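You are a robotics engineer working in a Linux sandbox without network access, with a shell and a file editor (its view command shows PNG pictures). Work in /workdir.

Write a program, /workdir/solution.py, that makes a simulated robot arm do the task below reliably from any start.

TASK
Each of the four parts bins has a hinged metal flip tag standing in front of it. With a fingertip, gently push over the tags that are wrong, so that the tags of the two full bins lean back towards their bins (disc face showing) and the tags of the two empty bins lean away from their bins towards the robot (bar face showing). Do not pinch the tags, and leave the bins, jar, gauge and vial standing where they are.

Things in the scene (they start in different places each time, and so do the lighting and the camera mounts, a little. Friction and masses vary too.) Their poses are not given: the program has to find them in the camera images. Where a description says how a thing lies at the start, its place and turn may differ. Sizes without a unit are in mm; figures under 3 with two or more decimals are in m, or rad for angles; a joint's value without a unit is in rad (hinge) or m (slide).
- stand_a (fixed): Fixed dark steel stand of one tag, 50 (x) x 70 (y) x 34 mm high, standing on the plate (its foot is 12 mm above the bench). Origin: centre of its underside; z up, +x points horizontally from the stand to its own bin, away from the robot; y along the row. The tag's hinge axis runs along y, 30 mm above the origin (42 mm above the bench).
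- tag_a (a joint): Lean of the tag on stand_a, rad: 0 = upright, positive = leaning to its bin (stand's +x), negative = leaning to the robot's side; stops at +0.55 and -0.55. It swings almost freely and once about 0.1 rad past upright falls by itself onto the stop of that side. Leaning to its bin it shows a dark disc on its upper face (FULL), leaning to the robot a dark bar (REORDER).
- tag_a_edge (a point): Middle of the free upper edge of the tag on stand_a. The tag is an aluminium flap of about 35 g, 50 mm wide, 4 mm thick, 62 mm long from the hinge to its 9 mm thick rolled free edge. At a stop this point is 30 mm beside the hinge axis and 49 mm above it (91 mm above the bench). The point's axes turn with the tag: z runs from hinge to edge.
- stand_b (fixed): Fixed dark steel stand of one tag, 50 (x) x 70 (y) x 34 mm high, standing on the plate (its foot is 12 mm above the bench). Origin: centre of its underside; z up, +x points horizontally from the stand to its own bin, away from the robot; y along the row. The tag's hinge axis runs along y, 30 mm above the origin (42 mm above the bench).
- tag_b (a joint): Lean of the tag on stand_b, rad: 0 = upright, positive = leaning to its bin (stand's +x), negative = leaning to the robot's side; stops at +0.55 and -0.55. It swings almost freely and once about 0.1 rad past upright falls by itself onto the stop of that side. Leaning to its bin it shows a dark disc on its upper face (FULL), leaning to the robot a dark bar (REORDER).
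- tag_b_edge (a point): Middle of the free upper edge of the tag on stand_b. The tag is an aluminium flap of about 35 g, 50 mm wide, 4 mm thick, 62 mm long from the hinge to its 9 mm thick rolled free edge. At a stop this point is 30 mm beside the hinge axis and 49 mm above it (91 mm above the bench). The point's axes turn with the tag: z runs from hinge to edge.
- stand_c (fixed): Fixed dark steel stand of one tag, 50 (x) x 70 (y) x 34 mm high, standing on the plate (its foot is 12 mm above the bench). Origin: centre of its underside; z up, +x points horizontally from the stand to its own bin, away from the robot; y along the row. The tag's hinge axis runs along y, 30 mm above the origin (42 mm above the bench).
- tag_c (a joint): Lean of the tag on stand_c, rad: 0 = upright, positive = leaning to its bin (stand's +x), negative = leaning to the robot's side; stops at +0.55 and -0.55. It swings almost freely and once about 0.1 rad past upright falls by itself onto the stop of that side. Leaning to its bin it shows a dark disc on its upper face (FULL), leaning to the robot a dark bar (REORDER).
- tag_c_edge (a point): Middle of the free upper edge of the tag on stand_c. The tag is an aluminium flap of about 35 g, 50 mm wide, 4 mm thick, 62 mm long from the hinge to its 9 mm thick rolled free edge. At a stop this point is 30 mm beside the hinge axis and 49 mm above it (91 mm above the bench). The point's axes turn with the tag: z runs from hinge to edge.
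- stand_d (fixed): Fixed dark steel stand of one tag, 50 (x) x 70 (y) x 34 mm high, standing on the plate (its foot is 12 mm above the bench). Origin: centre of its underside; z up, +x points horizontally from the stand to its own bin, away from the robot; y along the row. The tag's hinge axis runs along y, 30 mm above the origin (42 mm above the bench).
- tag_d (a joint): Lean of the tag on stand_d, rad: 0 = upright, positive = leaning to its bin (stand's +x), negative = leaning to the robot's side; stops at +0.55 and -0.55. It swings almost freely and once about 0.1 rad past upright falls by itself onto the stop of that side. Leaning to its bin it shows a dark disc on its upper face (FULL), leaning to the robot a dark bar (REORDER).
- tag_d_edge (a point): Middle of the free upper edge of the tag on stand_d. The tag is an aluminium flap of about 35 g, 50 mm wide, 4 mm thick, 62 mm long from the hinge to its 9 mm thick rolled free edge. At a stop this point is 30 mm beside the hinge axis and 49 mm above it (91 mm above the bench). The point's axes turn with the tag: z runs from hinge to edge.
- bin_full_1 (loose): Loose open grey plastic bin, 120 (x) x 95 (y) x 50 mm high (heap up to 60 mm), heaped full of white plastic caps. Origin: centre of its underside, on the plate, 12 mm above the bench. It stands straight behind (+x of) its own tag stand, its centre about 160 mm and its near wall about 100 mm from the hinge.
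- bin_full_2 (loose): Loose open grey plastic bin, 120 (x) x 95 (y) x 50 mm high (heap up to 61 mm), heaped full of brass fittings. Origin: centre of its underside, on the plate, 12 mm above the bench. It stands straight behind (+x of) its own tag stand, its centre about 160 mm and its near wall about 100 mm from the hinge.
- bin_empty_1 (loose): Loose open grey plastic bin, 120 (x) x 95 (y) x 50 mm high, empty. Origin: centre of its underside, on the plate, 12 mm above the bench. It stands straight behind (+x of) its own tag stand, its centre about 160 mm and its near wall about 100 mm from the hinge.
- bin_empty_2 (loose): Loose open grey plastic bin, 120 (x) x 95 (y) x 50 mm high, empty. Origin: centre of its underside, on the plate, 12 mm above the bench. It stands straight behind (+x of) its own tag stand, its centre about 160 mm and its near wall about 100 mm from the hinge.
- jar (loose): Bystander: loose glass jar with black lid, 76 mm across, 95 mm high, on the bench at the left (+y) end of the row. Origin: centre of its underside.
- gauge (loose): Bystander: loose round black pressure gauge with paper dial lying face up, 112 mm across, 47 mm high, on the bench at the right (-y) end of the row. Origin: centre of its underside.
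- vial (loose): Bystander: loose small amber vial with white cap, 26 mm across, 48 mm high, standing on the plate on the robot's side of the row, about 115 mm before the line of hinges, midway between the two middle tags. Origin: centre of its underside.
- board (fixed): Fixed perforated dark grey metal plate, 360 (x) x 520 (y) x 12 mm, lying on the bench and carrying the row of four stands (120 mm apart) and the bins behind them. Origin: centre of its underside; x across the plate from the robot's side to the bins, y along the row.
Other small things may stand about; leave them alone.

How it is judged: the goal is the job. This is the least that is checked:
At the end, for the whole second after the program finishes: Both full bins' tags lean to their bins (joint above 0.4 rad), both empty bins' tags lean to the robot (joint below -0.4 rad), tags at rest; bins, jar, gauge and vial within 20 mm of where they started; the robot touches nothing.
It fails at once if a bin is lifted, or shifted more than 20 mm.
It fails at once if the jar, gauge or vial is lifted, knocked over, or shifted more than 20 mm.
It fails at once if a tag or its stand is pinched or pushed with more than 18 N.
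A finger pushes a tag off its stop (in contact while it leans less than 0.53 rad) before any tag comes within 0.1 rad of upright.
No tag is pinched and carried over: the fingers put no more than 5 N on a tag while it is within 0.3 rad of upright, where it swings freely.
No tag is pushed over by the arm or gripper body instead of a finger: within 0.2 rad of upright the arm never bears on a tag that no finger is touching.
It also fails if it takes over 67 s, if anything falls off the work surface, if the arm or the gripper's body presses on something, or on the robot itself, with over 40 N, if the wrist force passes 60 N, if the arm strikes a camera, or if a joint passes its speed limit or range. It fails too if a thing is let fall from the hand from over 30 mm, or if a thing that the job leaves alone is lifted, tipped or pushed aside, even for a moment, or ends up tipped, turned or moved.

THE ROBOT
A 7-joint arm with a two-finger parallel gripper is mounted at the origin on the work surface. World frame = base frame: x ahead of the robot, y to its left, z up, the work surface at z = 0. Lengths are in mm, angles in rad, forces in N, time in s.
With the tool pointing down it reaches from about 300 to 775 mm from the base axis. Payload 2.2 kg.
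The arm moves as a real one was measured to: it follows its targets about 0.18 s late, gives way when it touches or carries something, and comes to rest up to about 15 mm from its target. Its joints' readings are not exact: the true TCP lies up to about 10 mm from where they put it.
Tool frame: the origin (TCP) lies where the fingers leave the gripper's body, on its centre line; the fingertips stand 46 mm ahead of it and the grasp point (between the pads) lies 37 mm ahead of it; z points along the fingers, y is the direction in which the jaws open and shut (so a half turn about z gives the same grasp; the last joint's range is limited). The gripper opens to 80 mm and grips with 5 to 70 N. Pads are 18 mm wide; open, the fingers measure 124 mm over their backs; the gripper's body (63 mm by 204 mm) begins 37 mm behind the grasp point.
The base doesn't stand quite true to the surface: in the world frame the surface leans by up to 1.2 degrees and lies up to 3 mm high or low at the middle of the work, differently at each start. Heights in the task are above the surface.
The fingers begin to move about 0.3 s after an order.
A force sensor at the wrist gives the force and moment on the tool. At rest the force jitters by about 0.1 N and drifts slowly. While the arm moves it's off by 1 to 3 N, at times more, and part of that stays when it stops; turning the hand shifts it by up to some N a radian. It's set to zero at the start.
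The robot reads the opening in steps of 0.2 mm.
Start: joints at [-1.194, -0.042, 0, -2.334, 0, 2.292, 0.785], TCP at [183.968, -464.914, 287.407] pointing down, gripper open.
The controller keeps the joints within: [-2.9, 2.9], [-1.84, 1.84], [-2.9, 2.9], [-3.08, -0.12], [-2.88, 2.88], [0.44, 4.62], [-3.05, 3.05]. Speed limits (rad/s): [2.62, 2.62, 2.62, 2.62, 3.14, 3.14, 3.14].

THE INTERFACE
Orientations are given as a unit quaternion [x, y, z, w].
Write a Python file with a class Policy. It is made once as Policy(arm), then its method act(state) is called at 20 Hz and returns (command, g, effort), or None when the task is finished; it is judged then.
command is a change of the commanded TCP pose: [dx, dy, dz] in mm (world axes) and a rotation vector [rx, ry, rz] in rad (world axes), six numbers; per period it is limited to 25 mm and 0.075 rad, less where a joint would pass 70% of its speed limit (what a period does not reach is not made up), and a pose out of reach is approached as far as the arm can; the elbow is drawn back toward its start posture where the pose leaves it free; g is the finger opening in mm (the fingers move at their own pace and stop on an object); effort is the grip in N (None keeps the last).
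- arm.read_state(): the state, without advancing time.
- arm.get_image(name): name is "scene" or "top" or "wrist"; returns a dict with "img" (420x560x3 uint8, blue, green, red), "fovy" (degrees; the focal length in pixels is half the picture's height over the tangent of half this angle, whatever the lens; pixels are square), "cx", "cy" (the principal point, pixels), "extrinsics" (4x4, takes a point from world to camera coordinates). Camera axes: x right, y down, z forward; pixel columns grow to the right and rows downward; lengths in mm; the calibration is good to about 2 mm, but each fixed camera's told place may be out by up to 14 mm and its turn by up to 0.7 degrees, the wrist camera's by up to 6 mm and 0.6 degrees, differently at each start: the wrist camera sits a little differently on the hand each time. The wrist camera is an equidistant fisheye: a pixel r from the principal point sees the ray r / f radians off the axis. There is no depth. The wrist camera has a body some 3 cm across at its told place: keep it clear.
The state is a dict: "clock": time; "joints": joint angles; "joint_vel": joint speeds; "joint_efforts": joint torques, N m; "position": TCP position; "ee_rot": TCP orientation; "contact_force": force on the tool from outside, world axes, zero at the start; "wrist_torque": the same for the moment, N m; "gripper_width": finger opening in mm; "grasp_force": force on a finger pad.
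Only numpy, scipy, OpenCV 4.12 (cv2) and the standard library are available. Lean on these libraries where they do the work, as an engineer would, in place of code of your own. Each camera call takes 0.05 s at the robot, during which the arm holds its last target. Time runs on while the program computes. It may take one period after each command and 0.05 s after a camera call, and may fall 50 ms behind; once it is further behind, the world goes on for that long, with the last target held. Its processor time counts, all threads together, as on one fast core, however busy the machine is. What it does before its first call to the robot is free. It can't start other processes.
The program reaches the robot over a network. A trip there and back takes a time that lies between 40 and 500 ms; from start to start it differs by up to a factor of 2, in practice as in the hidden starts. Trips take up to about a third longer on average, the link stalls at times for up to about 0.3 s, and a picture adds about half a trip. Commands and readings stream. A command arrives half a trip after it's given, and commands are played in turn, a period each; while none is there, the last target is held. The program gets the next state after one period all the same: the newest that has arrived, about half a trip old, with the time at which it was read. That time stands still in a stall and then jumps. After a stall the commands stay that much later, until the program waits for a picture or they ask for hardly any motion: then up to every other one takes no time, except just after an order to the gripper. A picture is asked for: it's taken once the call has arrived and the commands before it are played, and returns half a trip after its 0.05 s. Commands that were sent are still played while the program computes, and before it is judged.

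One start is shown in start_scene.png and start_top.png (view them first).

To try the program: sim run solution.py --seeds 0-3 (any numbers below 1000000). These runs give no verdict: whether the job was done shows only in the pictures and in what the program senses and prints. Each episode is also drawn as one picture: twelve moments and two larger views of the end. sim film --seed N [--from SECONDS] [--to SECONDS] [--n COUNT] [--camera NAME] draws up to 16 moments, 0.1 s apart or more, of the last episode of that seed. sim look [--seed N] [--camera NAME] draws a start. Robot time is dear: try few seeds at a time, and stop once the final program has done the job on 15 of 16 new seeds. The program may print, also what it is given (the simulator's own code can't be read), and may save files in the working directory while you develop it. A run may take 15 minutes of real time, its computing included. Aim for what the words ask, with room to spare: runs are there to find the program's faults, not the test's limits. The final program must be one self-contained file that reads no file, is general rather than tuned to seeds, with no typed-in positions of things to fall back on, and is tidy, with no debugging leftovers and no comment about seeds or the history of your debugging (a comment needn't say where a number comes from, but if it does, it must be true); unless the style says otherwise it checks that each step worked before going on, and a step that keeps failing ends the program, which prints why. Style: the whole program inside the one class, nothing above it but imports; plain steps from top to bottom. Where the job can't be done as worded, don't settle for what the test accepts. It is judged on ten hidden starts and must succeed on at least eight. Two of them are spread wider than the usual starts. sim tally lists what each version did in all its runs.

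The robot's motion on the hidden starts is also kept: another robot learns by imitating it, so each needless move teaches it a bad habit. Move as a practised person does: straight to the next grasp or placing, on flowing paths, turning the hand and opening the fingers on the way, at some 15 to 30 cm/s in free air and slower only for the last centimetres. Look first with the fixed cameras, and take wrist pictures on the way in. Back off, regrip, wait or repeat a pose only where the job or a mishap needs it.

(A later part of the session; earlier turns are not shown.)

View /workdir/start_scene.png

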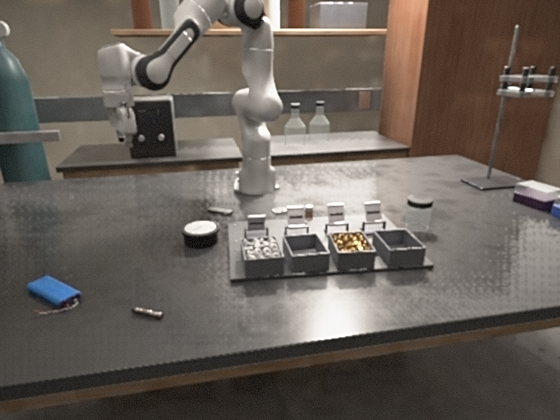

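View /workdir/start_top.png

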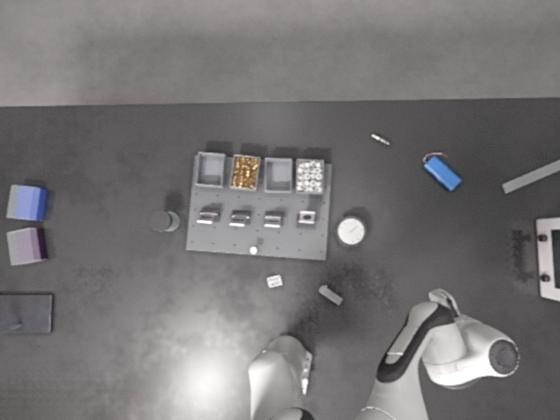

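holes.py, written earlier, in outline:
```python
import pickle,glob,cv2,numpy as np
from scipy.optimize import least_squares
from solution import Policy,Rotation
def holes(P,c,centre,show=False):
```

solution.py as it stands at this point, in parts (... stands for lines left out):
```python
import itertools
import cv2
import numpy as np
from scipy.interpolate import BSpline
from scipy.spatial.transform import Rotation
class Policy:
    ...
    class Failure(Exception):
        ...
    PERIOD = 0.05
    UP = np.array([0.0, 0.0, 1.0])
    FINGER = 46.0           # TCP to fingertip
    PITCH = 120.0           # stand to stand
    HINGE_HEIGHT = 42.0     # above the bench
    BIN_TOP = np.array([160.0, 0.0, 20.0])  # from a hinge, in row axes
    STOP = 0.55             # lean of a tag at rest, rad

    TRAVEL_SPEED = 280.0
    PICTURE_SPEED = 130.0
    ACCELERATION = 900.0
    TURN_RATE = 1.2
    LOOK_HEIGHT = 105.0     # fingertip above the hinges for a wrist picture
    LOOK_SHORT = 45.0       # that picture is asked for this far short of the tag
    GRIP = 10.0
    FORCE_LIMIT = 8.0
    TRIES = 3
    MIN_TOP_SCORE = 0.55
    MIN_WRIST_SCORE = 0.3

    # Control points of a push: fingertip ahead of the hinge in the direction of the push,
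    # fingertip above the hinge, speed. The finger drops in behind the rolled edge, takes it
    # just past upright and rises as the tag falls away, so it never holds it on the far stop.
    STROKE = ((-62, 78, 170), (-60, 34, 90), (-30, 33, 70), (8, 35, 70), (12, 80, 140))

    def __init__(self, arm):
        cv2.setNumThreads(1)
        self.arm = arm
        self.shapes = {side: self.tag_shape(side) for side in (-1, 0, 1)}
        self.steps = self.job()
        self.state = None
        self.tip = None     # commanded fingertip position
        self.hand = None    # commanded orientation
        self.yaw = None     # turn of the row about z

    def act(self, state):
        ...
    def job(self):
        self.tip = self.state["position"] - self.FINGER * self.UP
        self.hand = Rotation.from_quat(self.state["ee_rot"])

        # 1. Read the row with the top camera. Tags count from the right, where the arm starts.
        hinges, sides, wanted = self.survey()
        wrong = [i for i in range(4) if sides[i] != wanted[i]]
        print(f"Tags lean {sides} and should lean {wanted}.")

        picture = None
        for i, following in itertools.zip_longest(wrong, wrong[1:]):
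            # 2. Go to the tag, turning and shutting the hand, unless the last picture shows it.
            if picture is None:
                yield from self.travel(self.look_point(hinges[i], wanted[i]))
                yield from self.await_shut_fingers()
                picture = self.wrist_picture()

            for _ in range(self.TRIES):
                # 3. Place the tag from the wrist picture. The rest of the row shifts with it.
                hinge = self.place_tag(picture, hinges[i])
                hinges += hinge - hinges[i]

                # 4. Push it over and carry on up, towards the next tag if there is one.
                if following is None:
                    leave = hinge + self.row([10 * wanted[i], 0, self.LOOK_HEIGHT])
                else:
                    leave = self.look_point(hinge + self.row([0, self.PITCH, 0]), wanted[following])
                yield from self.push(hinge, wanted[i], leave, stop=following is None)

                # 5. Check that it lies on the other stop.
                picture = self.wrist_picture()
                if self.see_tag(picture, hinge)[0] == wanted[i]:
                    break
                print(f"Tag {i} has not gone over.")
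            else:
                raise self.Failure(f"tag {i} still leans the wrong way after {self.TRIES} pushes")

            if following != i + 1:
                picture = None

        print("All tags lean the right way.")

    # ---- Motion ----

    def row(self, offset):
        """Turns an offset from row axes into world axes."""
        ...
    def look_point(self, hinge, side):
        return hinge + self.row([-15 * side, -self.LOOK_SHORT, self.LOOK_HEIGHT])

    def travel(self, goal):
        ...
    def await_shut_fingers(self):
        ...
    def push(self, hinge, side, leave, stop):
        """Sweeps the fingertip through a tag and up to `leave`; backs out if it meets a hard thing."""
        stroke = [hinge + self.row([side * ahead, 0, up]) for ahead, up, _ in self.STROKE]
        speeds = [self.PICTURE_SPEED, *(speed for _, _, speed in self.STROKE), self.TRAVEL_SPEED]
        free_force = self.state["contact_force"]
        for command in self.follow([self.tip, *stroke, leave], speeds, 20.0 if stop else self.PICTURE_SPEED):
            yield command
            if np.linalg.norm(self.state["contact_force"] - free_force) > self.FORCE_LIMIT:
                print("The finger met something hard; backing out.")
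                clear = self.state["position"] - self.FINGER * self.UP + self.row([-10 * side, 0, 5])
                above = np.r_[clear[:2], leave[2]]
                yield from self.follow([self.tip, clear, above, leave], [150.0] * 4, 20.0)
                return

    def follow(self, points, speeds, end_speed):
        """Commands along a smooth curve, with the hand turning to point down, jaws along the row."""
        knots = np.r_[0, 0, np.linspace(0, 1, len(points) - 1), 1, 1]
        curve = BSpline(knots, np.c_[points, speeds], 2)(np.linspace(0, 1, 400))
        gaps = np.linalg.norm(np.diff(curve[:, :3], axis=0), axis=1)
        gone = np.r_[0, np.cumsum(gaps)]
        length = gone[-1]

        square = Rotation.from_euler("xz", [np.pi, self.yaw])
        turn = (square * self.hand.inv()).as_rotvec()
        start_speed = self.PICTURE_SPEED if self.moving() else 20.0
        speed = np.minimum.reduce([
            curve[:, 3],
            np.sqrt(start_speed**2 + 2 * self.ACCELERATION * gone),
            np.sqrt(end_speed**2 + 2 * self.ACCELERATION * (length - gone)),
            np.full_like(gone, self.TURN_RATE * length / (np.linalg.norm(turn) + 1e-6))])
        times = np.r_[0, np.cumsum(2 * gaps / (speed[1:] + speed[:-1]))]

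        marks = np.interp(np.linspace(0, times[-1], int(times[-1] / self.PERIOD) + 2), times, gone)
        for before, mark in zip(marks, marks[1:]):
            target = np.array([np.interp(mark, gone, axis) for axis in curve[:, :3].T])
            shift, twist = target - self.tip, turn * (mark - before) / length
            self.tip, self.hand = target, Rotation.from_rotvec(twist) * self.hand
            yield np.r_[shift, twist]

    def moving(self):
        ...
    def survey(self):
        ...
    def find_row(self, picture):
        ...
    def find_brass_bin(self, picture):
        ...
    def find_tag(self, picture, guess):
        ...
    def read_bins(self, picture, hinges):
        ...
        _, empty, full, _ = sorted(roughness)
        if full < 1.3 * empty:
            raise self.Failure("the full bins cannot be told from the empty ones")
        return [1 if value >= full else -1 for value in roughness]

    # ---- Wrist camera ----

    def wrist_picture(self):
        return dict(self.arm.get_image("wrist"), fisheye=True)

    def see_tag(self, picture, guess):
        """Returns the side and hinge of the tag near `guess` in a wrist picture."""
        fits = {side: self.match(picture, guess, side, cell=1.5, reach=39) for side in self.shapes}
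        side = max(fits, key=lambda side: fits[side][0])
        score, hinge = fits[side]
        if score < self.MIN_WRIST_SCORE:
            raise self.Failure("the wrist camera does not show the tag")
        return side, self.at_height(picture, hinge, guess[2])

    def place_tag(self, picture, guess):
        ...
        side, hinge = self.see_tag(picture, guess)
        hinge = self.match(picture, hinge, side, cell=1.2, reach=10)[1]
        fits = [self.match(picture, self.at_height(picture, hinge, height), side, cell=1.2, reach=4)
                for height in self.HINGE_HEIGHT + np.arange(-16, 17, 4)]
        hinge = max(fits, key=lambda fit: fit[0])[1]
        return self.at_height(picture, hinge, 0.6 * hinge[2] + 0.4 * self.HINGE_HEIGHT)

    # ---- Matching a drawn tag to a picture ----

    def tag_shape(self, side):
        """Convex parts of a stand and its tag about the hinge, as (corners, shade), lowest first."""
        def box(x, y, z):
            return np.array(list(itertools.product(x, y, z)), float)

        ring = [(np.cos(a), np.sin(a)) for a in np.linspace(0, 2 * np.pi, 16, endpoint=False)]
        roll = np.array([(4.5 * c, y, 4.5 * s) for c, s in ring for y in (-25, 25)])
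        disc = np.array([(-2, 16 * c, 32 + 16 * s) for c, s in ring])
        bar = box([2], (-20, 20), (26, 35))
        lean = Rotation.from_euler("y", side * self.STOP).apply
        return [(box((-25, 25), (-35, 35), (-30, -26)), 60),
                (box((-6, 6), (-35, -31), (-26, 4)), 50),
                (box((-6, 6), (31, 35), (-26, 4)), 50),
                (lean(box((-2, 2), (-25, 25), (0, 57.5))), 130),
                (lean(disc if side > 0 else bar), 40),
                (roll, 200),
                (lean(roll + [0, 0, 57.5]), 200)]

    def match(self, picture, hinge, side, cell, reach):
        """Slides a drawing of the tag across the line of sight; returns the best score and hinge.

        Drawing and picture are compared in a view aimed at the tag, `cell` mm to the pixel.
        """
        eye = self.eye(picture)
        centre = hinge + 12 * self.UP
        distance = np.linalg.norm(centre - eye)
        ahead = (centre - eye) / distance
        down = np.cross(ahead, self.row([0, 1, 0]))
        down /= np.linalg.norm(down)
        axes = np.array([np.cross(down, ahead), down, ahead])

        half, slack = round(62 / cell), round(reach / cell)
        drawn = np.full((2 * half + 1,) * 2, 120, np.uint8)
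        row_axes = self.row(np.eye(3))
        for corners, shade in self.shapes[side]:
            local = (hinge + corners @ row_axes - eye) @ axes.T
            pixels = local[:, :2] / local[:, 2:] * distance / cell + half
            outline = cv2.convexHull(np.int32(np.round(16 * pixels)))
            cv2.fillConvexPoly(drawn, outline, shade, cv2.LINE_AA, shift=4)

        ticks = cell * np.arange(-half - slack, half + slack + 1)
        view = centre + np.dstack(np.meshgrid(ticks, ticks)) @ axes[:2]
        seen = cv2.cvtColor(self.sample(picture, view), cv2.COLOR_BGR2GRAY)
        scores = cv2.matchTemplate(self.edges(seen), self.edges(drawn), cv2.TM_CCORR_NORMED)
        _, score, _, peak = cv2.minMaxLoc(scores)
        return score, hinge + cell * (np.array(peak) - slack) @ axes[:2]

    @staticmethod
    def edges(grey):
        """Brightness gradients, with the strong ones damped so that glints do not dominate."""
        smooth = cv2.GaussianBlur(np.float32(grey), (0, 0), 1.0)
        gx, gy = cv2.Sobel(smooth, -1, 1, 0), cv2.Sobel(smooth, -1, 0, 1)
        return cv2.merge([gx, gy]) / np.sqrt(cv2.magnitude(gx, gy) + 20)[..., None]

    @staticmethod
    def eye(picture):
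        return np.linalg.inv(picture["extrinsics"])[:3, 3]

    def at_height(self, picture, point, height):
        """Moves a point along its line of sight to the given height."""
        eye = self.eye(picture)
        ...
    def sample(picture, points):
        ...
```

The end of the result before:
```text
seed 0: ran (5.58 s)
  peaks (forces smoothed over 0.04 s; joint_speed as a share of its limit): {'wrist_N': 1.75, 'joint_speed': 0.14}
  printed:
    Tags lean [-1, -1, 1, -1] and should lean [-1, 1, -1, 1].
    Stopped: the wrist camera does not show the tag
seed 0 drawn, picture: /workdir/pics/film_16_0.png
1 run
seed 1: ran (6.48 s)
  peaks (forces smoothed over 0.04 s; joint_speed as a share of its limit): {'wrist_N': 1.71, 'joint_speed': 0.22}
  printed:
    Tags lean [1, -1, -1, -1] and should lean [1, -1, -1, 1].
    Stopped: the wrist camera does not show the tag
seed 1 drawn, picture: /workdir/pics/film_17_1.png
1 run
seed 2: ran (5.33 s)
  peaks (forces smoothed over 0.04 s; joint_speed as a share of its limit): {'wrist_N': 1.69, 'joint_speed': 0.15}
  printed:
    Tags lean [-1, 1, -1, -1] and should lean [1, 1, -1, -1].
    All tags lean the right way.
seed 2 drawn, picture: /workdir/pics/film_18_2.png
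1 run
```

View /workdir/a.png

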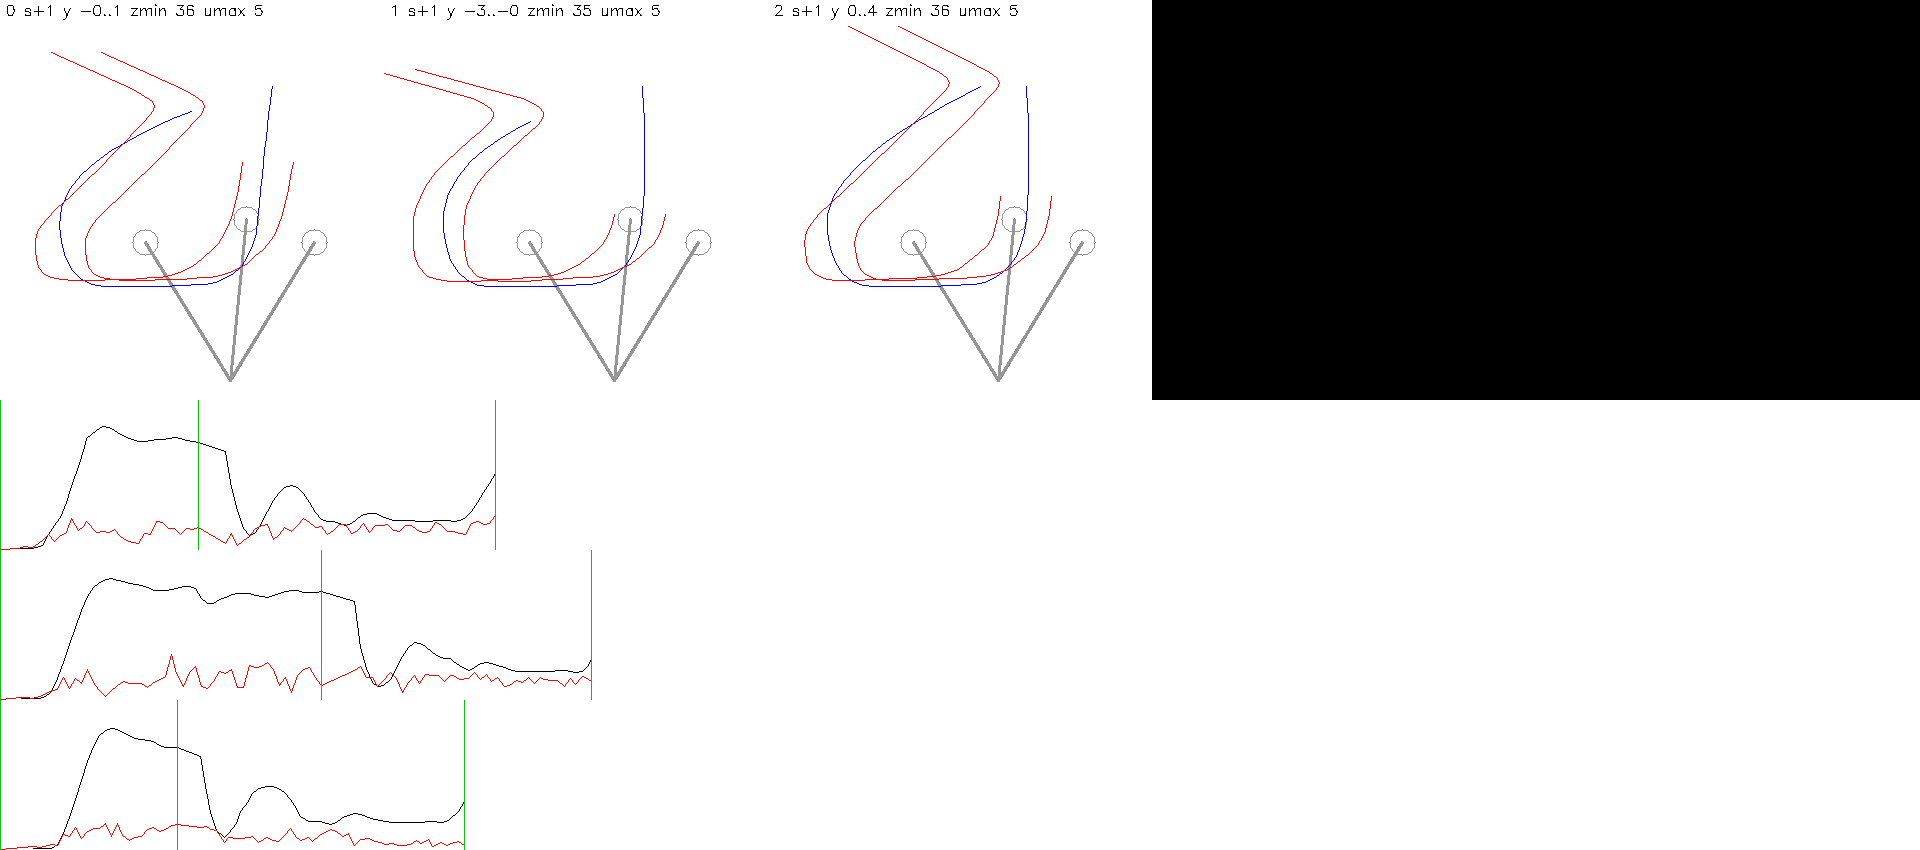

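```bash
cd /workdir; cat > pics.py <<'E'
import pickle,sys,cv2,numpy as np
from solution import Policy
np.set_printoptions(precision=0,suppress=True)
P=Policy(None);ims=[]
for sd in sys.argv[1:]:
    L=pickle.load(open('data/s_%s.pkl'%sd,'rb'));P.yaw=L['survey'][3]
    for k,g in L['see']:
        c=dict(L['pics'][k][2],fisheye=1);print(sd,k,'eye',(P.eye(c)-g)@P.row(np.eye(3)).T,['%.2f'%P.match(c,g,s,1.5,39)[0] for s in(-1,0,1)])
    ims+=[p['img'] for n,_,p in L['pics'][1:]]
ims+=[ims[0]*0]*(-len(ims)%4)
cv2.imwrite('b.png',np.vstack([np.hstack(ims[i:i+4]) for i in range(0,len(ims),4)]))
E
python3 pics.py 0 1 2
```

View /workdir/b.png

View /workdir/pics/film_18_2.png

```text
0 1 eye [ 35. -79. 208.] ['0.39', '0.31', '0.27']
0 2 eye [ 96.  41. 175.] ['0.34', '0.35', '0.50']
0 2 eye [ 93. -71. 175.] ['0.22', '0.24', '0.23']
1 1 eye [ 31. -82. 208.] ['0.33', '0.31', '0.21']
1 2 eye [ 93.  -0. 166.] ['0.23', '0.29', '0.25']
2 1 eye [ 33. -75. 210.] ['0.52', '0.41', '0.25']
2 2 eye [ 92.   1. 166.] ['0.34', '0.35', '0.45']
```

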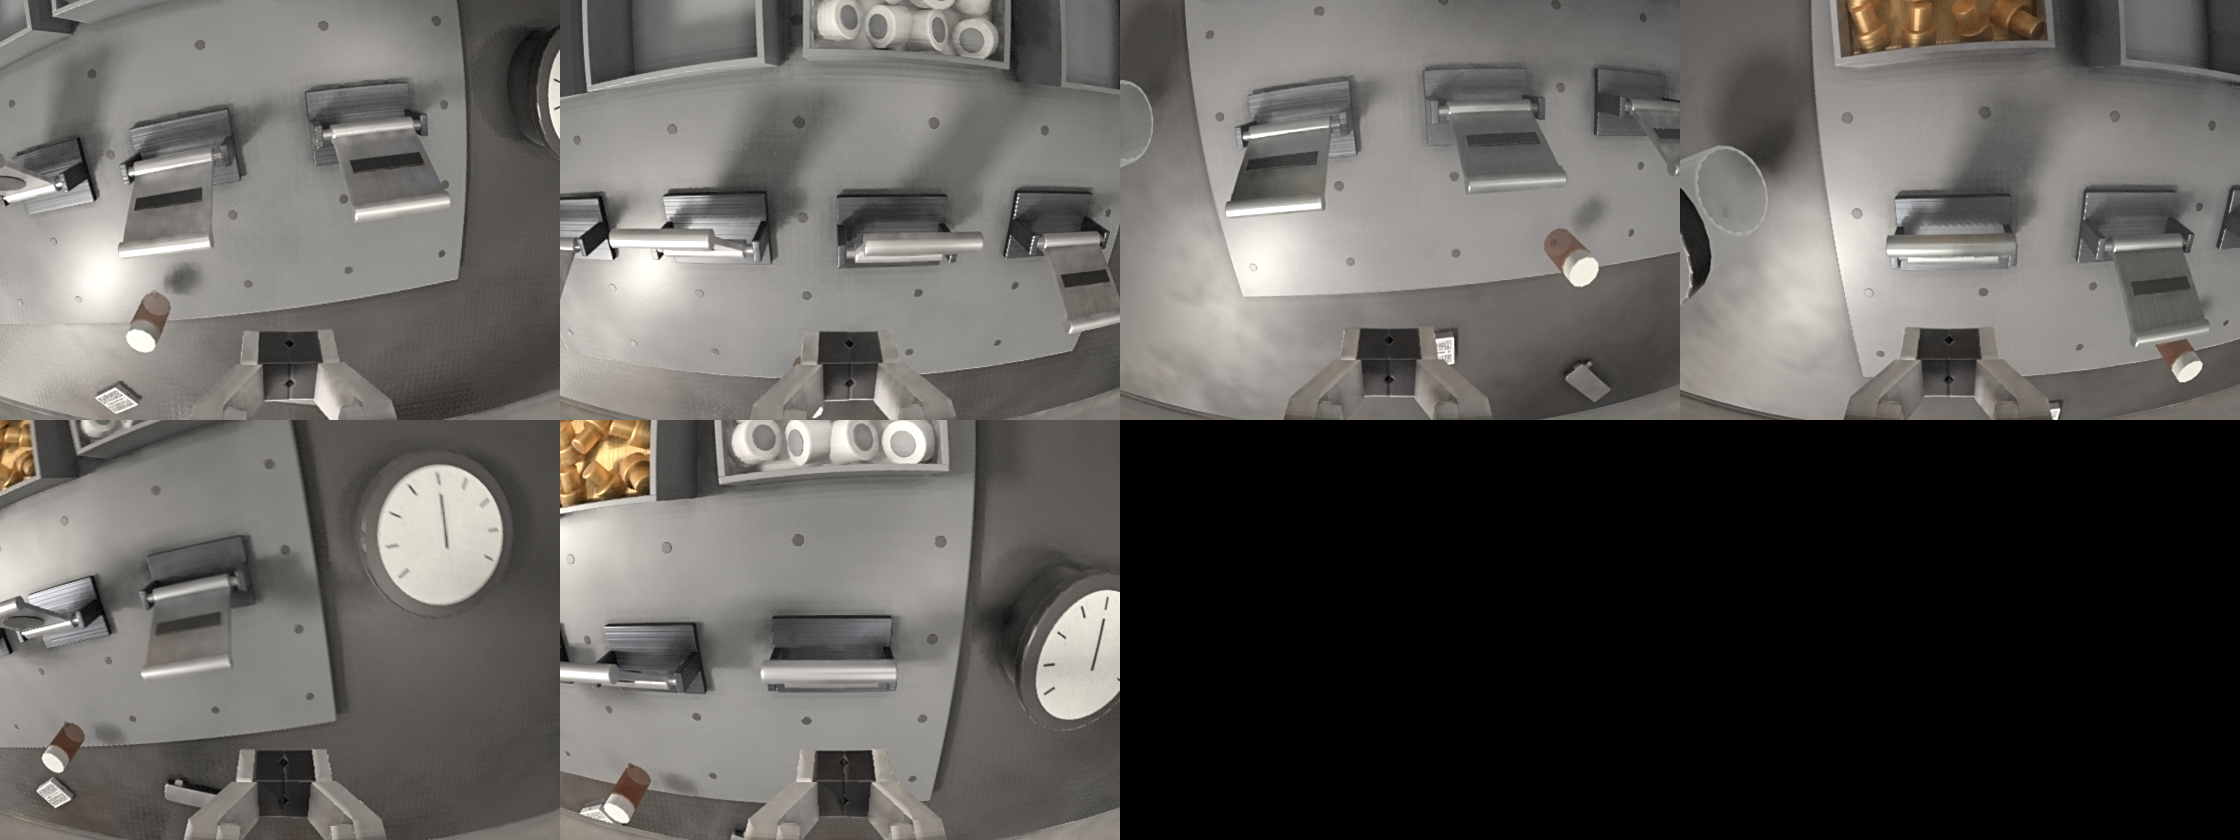

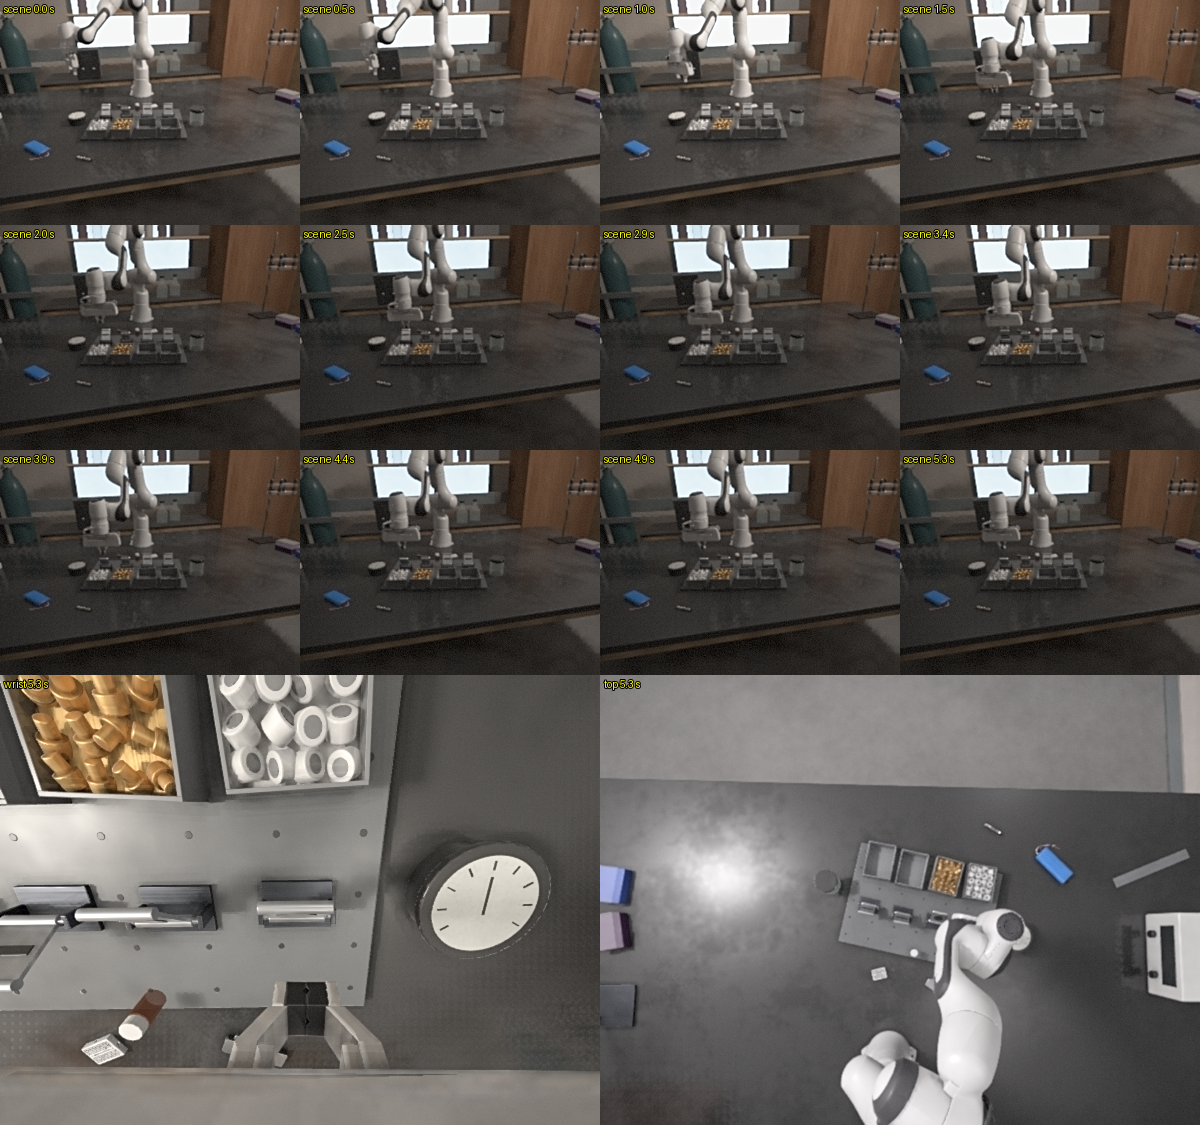

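```bash
cd /workdir; cat > ds.py <<'E'
import pickle,glob,cv2,numpy as np
from solution import Policy
from holes import holes
def build(P):
    S=[]
    def add(c,hs,sides,name):
        hz=holes(P,c,hs.mean(0));e=P.eye(c)
        for h,sd in zip(hs,sides):
            d=(e-h)@P.row(np.eye(3)).T
            if abs(d[1])>0.68*(d[2]-49) or d[0]>150 or d[0]<-10:continue
            z=42+(hz[0](h) if hz else 0);h=np.r_[h[:2],z]
            b=max((P.match(c,h+[x,y,0],sd,1.5,8) for x in(-20,-10,0,10,20) for y in(-20,-10,0,10,20)),key=lambda f:f[0])
            h=P.at_height(c,b[1],z);h=P.at_height(c,P.match(c,h,sd,1.,4)[1],z)
            S.append((c,h,sd,P.yaw,name,hz is not None,d))
    for f in sorted(glob.glob('data/w_*')):
        o=pickle.load(open(f,'rb'))[0];hs,sides=P.find_row(o[0]['top'])
        for v in o[1:]:add(dict(v['moving'],fisheye=1),hs,sides,f[-8:])
    for f in sorted(glob.glob('data/s_*')):
        L=pickle.load(open(f,'rb'));hs,sides,want,P.yaw=L['survey']
        for n,t,c in L['pics'][1:]:
            sd=list(sides)
            for t0,h,s in L['push']:
                if t0<t-.5:sd[np.argmin(np.linalg.norm(hs-h,axis=1))]=s
            add(dict(c,fisheye=1),hs,sd,f[5:])
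    return S
if __name__=='__main__':
    S=build(Policy(None));pickle.dump(S,open('data/set.pkl','wb'));print(len(S),sum(s[5] for s in S))
E
python3 ds.py
cat > t4.py <<'E'
import pickle,cv2,numpy as np,time
from solution import Policy
np.set_printoptions(precision=2,suppress=True,linewidth=170)
S=pickle.load(open('data/set.pkl','rb'));P=Policy(None)
def mk(kind,k,sig,log):
    def f(g):
        g=np.float32(g)
        if log:g=120*np.log(g+20)
        s=cv2.GaussianBlur(g,(0,0),sig);gx,gy=cv2.Sobel(s,-1,1,0),cv2.Sobel(s,-1,0,1);m=cv2.magnitude(gx,gy)+1e-6
        a=m/np.sqrt(m+20) if k==0 else m/(m+k)
        c,s=gx/m,gy/m
        ch={'p':[c,s],'o':[c*c-s*s,2*c*s],'b':[c,s,c*c-s*s,2*c*s]}[kind]
        return cv2.merge([x*a for x in ch])
    return f
for kind in 'pob':
 for k,sig in((0,1),(30,1),(80,1),(30,.7)):
  P.edges=mk(kind,k,sig,0);rng=np.random.default_rng(0);R=[];t=time.time()
  for c,h,sd,P.yaw,*_ in S:
    for r in range(2):
        g=h+rng.uniform(-1,1,3)*[22,22,8];F={}
        for s in(-1,0,1):
            a=P.at_height(c,P.match(c,g,s,3.,39)[1],g[2]);F[s]=P.match(c,a,s,1.5,12)
        R.append((F[sd][0],F[sd][0]/max(F[s][0] for s in F if s!=sd),F[sd][0]/F[-sd][0],np.linalg.norm(P.at_height(c,F[sd][1],h[2])-h)))
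  R=np.array(R);print(kind,k,sig,'score',np.percentile(R[:,0],[0,5,50]),'ratio',np.percentile(R[:,1],[0,5,50]),np.percentile(R[:,2],[0,5,50]),'err',np.percentile(R[:,3],[50,95,100]),'%.0fms'%((time.time()-t)/len(R)*1e3))
E
python3 t4.py
```

```text
29 29
p 0 1 score [0.19 0.23 0.54] ratio [0.62 0.86 1.44] [0.91 1.19 1.6 ] err [1.03 2.36 7.36] 10ms
p 30 1 score [0.19 0.24 0.5 ] ratio [0.53 0.88 1.41] [0.9  1.15 1.58] err [ 1.11  2.55 33.98] 10ms
p 80 1 score [0.23 0.24 0.53] ratio [0.73 0.95 1.43] [1.08 1.21 1.65] err [ 1.05  2.86 12.95] 11ms
p 30 0.7 score [0.18 0.22 0.44] ratio [0.57 0.94 1.37] [0.62 1.14 1.52] err [ 1.02  2.09 20.15] 11ms
o 0 1 score [0.24 0.34 0.5 ] ratio [0.99 1.12 1.44] [1.18 1.29 1.58] err [ 1.18  5.44 19.08] 11ms
o 30 1 score [0.16 0.32 0.5 ] ratio [0.79 1.14 1.46] [0.96 1.32 1.62] err [ 1.1   5.51 67.89] 10ms
o 80 1 score [0.23 0.32 0.5 ] ratio [0.85 0.99 1.44] [0.85 1.29 1.6 ] err [ 1.14  5.53 18.25] 11ms
o 30 0.7 score [0.14 0.32 0.46] ratio [0.58 1.12 1.44] [0.58 1.35 1.62] err [ 1.11  5.52 65.99] 11ms
b 0 1 score [0.23 0.26 0.51] ratio [0.74 1.17 1.43] [1.22 1.24 1.73] err [1.08 2.76 4.25] 19ms
b 30 1 score [0.25 0.27 0.49] ratio [0.91 1.2  1.46] [1.29 1.35 1.75] err [1.06 2.42 2.62] 20ms
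b 80 1 score [0.25 0.27 0.51] ratio [0.81 1.2  1.44] [1.26 1.32 1.77] err [1.06 2.47 3.92] 19ms
b 30 0.7 score [0.24 0.27 0.44] ratio [0.9  1.21 1.42] [1.26 1.31 1.7 ] err [1.05 2.54 3.92] 18ms
```

```bash
cd /workdir; cat > t5.py <<'E'
exec(open('t4.py').read().split("for kind in 'pob'")[0])
P.edges=mk('b',30,1,0);ims=[]
src=open('solution.py').read().replace("        return score, hinge + cell","        self.dbg=np.hstack([seen[peak[1]:peak[1]+2*half+1,peak[0]:peak[0]+2*half+1],drawn])\n        return score, hinge + cell")
ns={};exec(src,ns);Q=ns['Policy'](None);Q.edges=P.edges
for c,h,sd,Q.yaw,name,_,d in S:
    sc=Q.match(c,h,sd,1.,2)[0];im=Q.dbg.copy();cv2.putText(im,'%.2f z%.0f'%(sc,h[2]-42),(120,12),0,.4,255);ims.append((sc,im))
ims=[i for _,i in sorted(ims,key=lambda a:a[0])][:16]
cv2.imwrite('a.png',cv2.resize(np.vstack([np.hstack(ims[i:i+4]) for i in range(0,len(ims),4)]),None,fx=2,fy=2))
E
python3 t5.py
```

View /workdir/a.png

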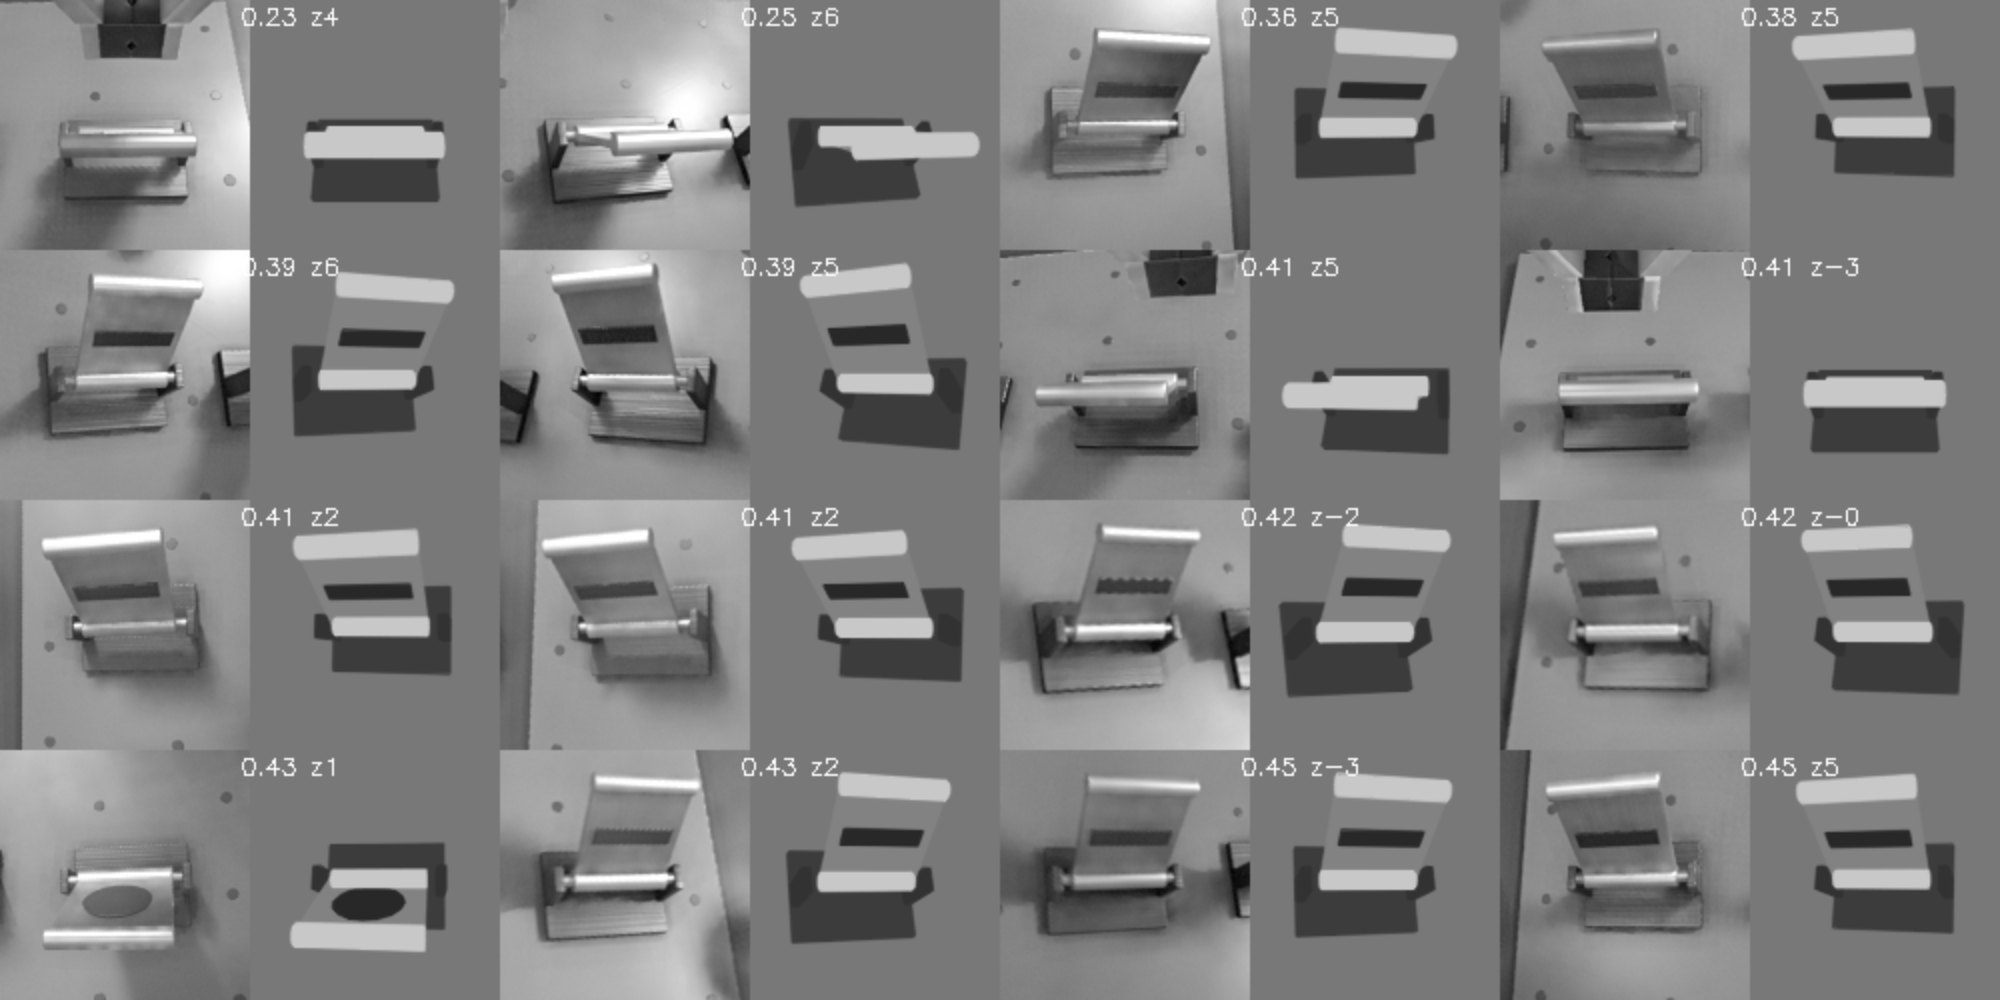

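```bash
cd /workdir; python3 - <<'E'
s=open('solution.py').read()
s=s.replace("drawn = np.full((2 * half + 1,) * 2, 120, np.uint8)","size, fine = 2 * half + 1, 3\n        drawn = np.full((fine * size,) * 2, 120, np.uint8)")
s=s.replace("""            outline = cv2.convexHull(np.int32(np.round(16 * pixels)))
            cv2.fillConvexPoly(drawn, outline, shade, cv2.LINE_AA, shift=4)
""","""            cv2.fillConvexPoly(drawn, cv2.convexHull(np.int32(fine * (pixels + 0.5))), shade)
        drawn = cv2.resize(drawn, (size, size), interpolation=cv2.INTER_AREA)
""")
a=s.index('        """Brightness gradients');b=s.index('    @staticmethod\n    def eye')
s=s[:a]+'''        """Edge directions, both signed and unsigned, since shiny metal can look light or dark."""
        smooth = cv2.GaussianBlur(np.float32(grey), (0, 0), 1.0)
        slope, angle = cv2.cartToPolar(cv2.Sobel(smooth, -1, 1, 0), cv2.Sobel(smooth, -1, 0, 1))
        strength = slope / (slope + 40)
        return cv2.merge([*cv2.polarToCart(strength, angle), *cv2.polarToCart(strength, 2 * angle)])

'''+s[b:]
open('solution.py','w').write(s)
E
cat > t6.py <<'E'
import pickle,glob,cv2,numpy as np,time,itertools
from solution import Policy,Rotation
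np.set_printoptions(precision=1,suppress=True,linewidth=170)
P=Policy(None)
q=dict(dr=16,dc=32,bl=20,bw=4.5,bc=30,br=3.5,rr=4,bt=5,cx=6,cy=30,cw=4,X=25,Y=35,W=25,RW=25,L=57.5,sb=60,sc=50,sf=130,sm=40,sr=200,sh=200)
def shape(side):
    box=lambda x,y,z:np.array(list(itertools.product(x,y,z)),float)
    t=np.linspace(0,2*np.pi,16,endpoint=False);ring=np.c_[np.cos(t),np.sin(t)]
    roll=lambda r:np.array([(r*c,y,r*s) for c,s in ring for y in(-q['RW'],q['RW'])])
    disc=np.array([(-2,q['dr']*c,q['dc']+q['dr']*s) for c,s in ring]);bar=box([2],(-q['bl'],q['bl']),(q['bc']-q['bw'],q['bc']+q['bw']))
    L=Rotation.from_euler('y',side*.55).apply
    return [(box((-q['X'],q['X']),(-q['Y'],q['Y']),(-30,-30+q['bt'])),q['sb']),(box((-q['cx'],q['cx']),(-q['cy']-q['cw'],-q['cy']),(-26,4)),q['sc']),(box((-q['cx'],q['cx']),(q['cy'],q['cy']+q['cw']),(-26,4)),q['sc']),
     (L(box((-2,2),(-q['W'],q['W']),(0,q['L']))),q['sf']),(L(disc if side>0 else bar),q['sm']),(roll(q['br']),q['sh']),(L(roll(q['rr'])+[0,0,q['L']]),q['sr'])]
S=[list(s) for s in pickle.load(open('data/set.pkl','rb')) if s[5]]
def refit():
    for s in S:
        P.yaw=s[3];s[1]=P.at_height(s[0],P.match(s[0],s[1],s[2],1.2,4)[1],s[1][2])
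def J():
    P.shapes={s:shape(s) for s in(-1,0,1)};t=0
    for s in S:P.yaw=s[3];t+=P.match(s[0],s[1],s[2],1.2,2.4)[0]
    return t/len(S)
for it in range(3):
    J();refit();b=J()
    for k in q:
        st=15 if k[0]=='s' else .5
        for d in(st,-st):
            while 1:
                q[k]+=d;j=J()
                if j>b+3e-4 and 0<=q[k]<=255:b=j
                else:q[k]-=d;break
    print(b,q)
J()
for sd in(-1,1):
  e=[]
  for s in S:
    if s[2]!=sd:continue
    P.yaw=s[3];zs=np.arange(-16,17,2);e.append(zs[np.argmax([P.match(s[0],P.at_height(s[0],s[1],s[1][2]+z),sd,1.2,4)[0] for z in zs])])
  print(sd,np.array(e))
E
time python3 t6.py
```

```text
0.6137416064739227 {'dr': 16.0, 'dc': 32.0, 'bl': 20.0, 'bw': 4.5, 'bc': 30.0, 'br': 3.5, 'rr': 2.5, 'bt': 5.5, 'cx': 7.5, 'cy': 30.0, 'cw': 4.0, 'X': 27.5, 'Y': 37.0, 'W': 24.0, 'RW': 25.0, 'L': 59.5, 'sb': 60, 'sc': 50, 'sf': 85, 'sm': 10, 'sr': 215, 'sh': 200}
0.6159821121857084 {'dr': 16.0, 'dc': 32.0, 'bl': 20.0, 'bw': 4.5, 'bc': 30.0, 'br': 3.0, 'rr': 2.5, 'bt': 5.5, 'cx': 7.5, 'cy': 30.0, 'cw': 4.0, 'X': 27.5, 'Y': 37.0, 'W': 24.5, 'RW': 24.5, 'L': 59.5, 'sb': 60, 'sc': 50, 'sf': 85, 'sm': 10, 'sr': 215, 'sh': 200}
0.6161221748796003 {'dr': 16.0, 'dc': 32.0, 'bl': 20.0, 'bw': 4.5, 'bc': 30.0, 'br': 3.0, 'rr': 2.5, 'bt': 5.5, 'cx': 7.5, 'cy': 30.0, 'cw': 4.0, 'X': 27.5, 'Y': 37.0, 'W': 24.5, 'RW': 24.5, 'L': 59.5, 'sb': 60, 'sc': 50, 'sf': 85, 'sm': 10, 'sr': 215, 'sh': 200}
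-1 [ 0 -2  0 -4 -2 -2  0  4  2 -2 -4  0  0  0  0  0 -2 -2  0]
1 [ 2  0 -2 -2 -6 -4  0  2  2 -6]

real	0m23.231s
user	0m21.318s
sys	0m2.528s
```

```bash
cd /workdir; python3 - <<'E'
s=open('solution.py').read()
def between(a,b,new):
    global s
    i=s.index(a);j=s.index(b,i);s=s[:i]+new+s[j:]
between("        picture = None\n        for i, following","        print(\"All tags",'''        for previous, i, following in zip([None, *wrong], wrong, [*wrong[1:], None]):
            # 2. Go to the tag, turning and shutting the hand, unless the last picture shows it.
            if previous != i - 1:
                yield from self.travel(self.look_point(hinges[i], wanted[i]))
                yield from self.await_shut_fingers()
                self.take_wrist_picture()

            for _ in range(self.TRIES):
                # 3. Place the tag from the wrist picture. The rest of the row shifts with it.
                hinges += self.place_tag(hinges[i], sides[i]) - hinges[i]

                # 4. Push it over and carry on up, towards the next tag if there is one.
                if following is None:
                    leave = hinges[i] + self.row([10 * wanted[i], 0, self.LOOK_HEIGHT])
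                else:
                    leave = self.look_point(hinges[i + 1], wanted[following])
                yield from self.push(hinges[i], wanted[i], leave, stop=following is None)

                # 5. Check that it lies on the other stop.
                self.take_wrist_picture()
                sides[i] = self.read_side(hinges[i])
                if sides[i] == wanted[i]:
                    break
                print(f"Tag {i} has not gone over.")
            else:
                raise self.Failure(f"tag {i} still leans the wrong way after {self.TRIES} pushes")

''')
between("    def wrist_picture","    # ---- Matching",'''    def take_wrist_picture(self):
        self.picture = dict(self.arm.get_image("wrist"), fisheye=True)

    def place_tag(self, guess, side):
        """Returns the hinge of a tag, at a height between its known one and the one its size shows."""
        for _ in range(self.TRIES):
            hinge = guess
            for cell, reach in ((3.0, 39), (2.0, 20), (1.5, 9)):
                hinge = self.match(self.picture, hinge, side, cell, reach)[1]
                hinge = self.at_height(self.picture, hinge, guess[2])
            trials = [self.at_height(self.picture, hinge, self.HINGE_HEIGHT + rise) for rise in range(-16, 17, 4)]
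            fits = [self.match(self.picture, trial, side, cell=1.2, reach=4) for trial in trials]
            score, hinge = max(fits, key=lambda fit: fit[0])
            if score > self.MIN_WRIST_SCORE:
                return self.at_height(self.picture, hinge, 0.7 * hinge[2] + 0.3 * self.HINGE_HEIGHT)
            self.take_wrist_picture()
        raise self.Failure("the wrist camera does not show the tag to be pushed")

    def read_side(self, hinge):
        """Returns the side of a tag that has been placed."""
        for _ in range(self.TRIES):
            scores = {side: self.match(self.picture, hinge, side, cell=1.5, reach=12)[0] for side in self.shapes}
            if max(scores.values()) > self.MIN_WRIST_SCORE:
                return max(scores, key=scores.get)
            self.take_wrist_picture()
        raise self.Failure("the wrist camera does not show the tag that was pushed")

''')
between('        """Convex parts','        def box','''        """A stand and its tag as they look, about the hinge: convex parts (corners, shade), lowest first."""
''')
between("        roll = np.array","    def match",'''        glint = np.array([(3 * c, y, 3 * s) for c, s in ring for y in (-25, 25)])
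        disc = np.array([(-2, 16 * c, 32 + 16 * s) for c, s in ring])
        bar = box([2], (-20, 20), (25.5, 34.5))
        lean = Rotation.from_euler("y", side * self.STOP).apply
        return [(box((-27, 27), (-37, 37), (-30, -25)), 60),    # foot with its shadow
                (box((-7, 7), (-34, -30), (-26, 4)), 50),       # cheeks
                (box((-7, 7), (30, 34), (-26, 4)), 50),
                (lean(box((-2, 2), (-25, 25), (0, 59))), 90),   # flap
                (lean(disc if side > 0 else bar), 20),          # mark
                (glint, 200),                                   # hinge barrel
                (lean(glint + [0, 0, 59]), 215)]                # rolled edge

''')
s=s.replace('''        return hinge + self.row([-15 * side, -self.LOOK_SHORT, self.LOOK_HEIGHT])''','''        """The point on the way in to a tag at which its wrist picture is asked for."""
        return hinge + self.row([-40 * side, -45, self.LOOK_HEIGHT])''')
s=s.replace("    LOOK_SHORT = 45.0       # that picture is asked for this far short of the tag\n","")
s=s.replace('''        start_speed = self.PICTURE_SPEED if self.moving() else 20.0
''','').replace("start_speed**2","self.speed**2")
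s=s.replace('''            yield np.r_[shift, twist]

    def moving(self):
        return np.abs(self.state["joint_vel"]).max() > 0.05
''','''            yield np.r_[shift, twist]
        self.speed = end_speed
''')
s=s.replace("20.0 if stop","self.CREEP_SPEED if stop").replace("[150.0] * 4, 20.0)","[150.0] * 4, self.CREEP_SPEED)")
s=s.replace("    ACCELERATION =","    CREEP_SPEED = 20.0\n    ACCELERATION =")
s=s.replace("        self.yaw = None     # turn of the row about z\n","        self.speed = self.CREEP_SPEED  # at the end of the last path\n        self.yaw = None     # turn of the row about z\n        self.picture = None  # latest wrist picture\n")
s=s.replace("MIN_WRIST_SCORE = 0.3","MIN_WRIST_SCORE = 0.25").replace("MIN_TOP_SCORE = 0.55","MIN_TOP_SCORE = 0.45")
open('solution.py','w').write(s)
t=open('tail.py').read()
i=t.index('    def see_tag');j=t.index('    def act')
t=t[:i]+'''    def read_side(s,g):
        s.L['see'].append((len(s.L['pics'])-1,g.copy()));return super().read_side(g)
'''+t[j:]
open('tail.py','w').write(t)
E
cat > t7.py <<'E'
import pickle,glob,cv2,numpy as np,time
from solution import Policy
np.set_printoptions(precision=2,suppress=True,linewidth=170)
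P=Policy(None);A=[];RR=[]
tops=[pickle.load(open(f,'rb'))['top'] for f in sorted(glob.glob('data/p_*'))]+[pickle.load(open(f,'rb'))['pics'][0][2] for f in sorted(glob.glob('data/s_*'))]
for c in tops:
    hs,sides=P.find_row(c);P.read_bins(c,hs)
    sc=np.array([[P.match(c,h,s*k,2.,30)[0] for k in(1,-1)] for h,s in zip(hs,sides)])
    out=[P.find_tag(c,h)[0] for h in(hs[0]-P.row([0,120,0]),hs[3]+P.row([0,120,0]))]
    A.append((sc[:,0].min(),(sc[:,0]/sc[:,1]).min(),max(out),sum(sides),np.degrees(P.yaw)))
A=np.array(A);print(len(A),'top score,ratio,outside,sum,yaw  min',A.min(0),'max',A.max(0))
S=pickle.load(open('data/set.pkl','rb'));rng=np.random.default_rng(0);R=[];T=0
P.take_wrist_picture=lambda:None
for c,h,sd,P.yaw,name,ok,d in S:
    P.picture=c
    for r in range(4):
        t=time.time();g=P.place_tag(np.r_[h[:2]+rng.uniform(-28,28,2),42],sd);T+=time.time()-t
        g2=h+rng.uniform(-1,1,3)*[7,7,6];F={s:P.match(c,g2,s,1.5,12)[0] for s in(-1,0,1)}
        R.append((*((g-h)@P.row(np.eye(3)).T),F[sd],F[sd]/F[0],F[sd]/F[-sd]))
        if np.abs(R[-1][:3]).max()>8 or min(R[-1][4:])<1.1:print(name,sd,d,np.array(R[-1]))
print(len(S),T/len(R));print(np.percentile(R,[0,5,50,95,100],axis=0))
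E
python3 t7.py
```

```text
15 top score,ratio,outside,sum,yaw  min [  0.63   1.27   0.13  -2.   -14.48] max [ 0.72  1.74  0.25 -2.   13.01]
s_1.pkl 1 [102.51 -24.96 175.7 ] [-1.48  2.64  1.28  0.29  1.    1.41]
29 0.045430140248660385
[[-3.69 -3.77 -6.11  0.26  1.    1.3 ]
 [-2.81 -1.92 -4.87  0.34  1.41  1.55]
 [-0.71  0.34 -0.78  0.62  1.72  1.85]
 [ 0.77  3.77  2.94  0.73  2.06  2.42]
 [ 1.33  5.31  3.82  0.76  2.29  2.64]]
```

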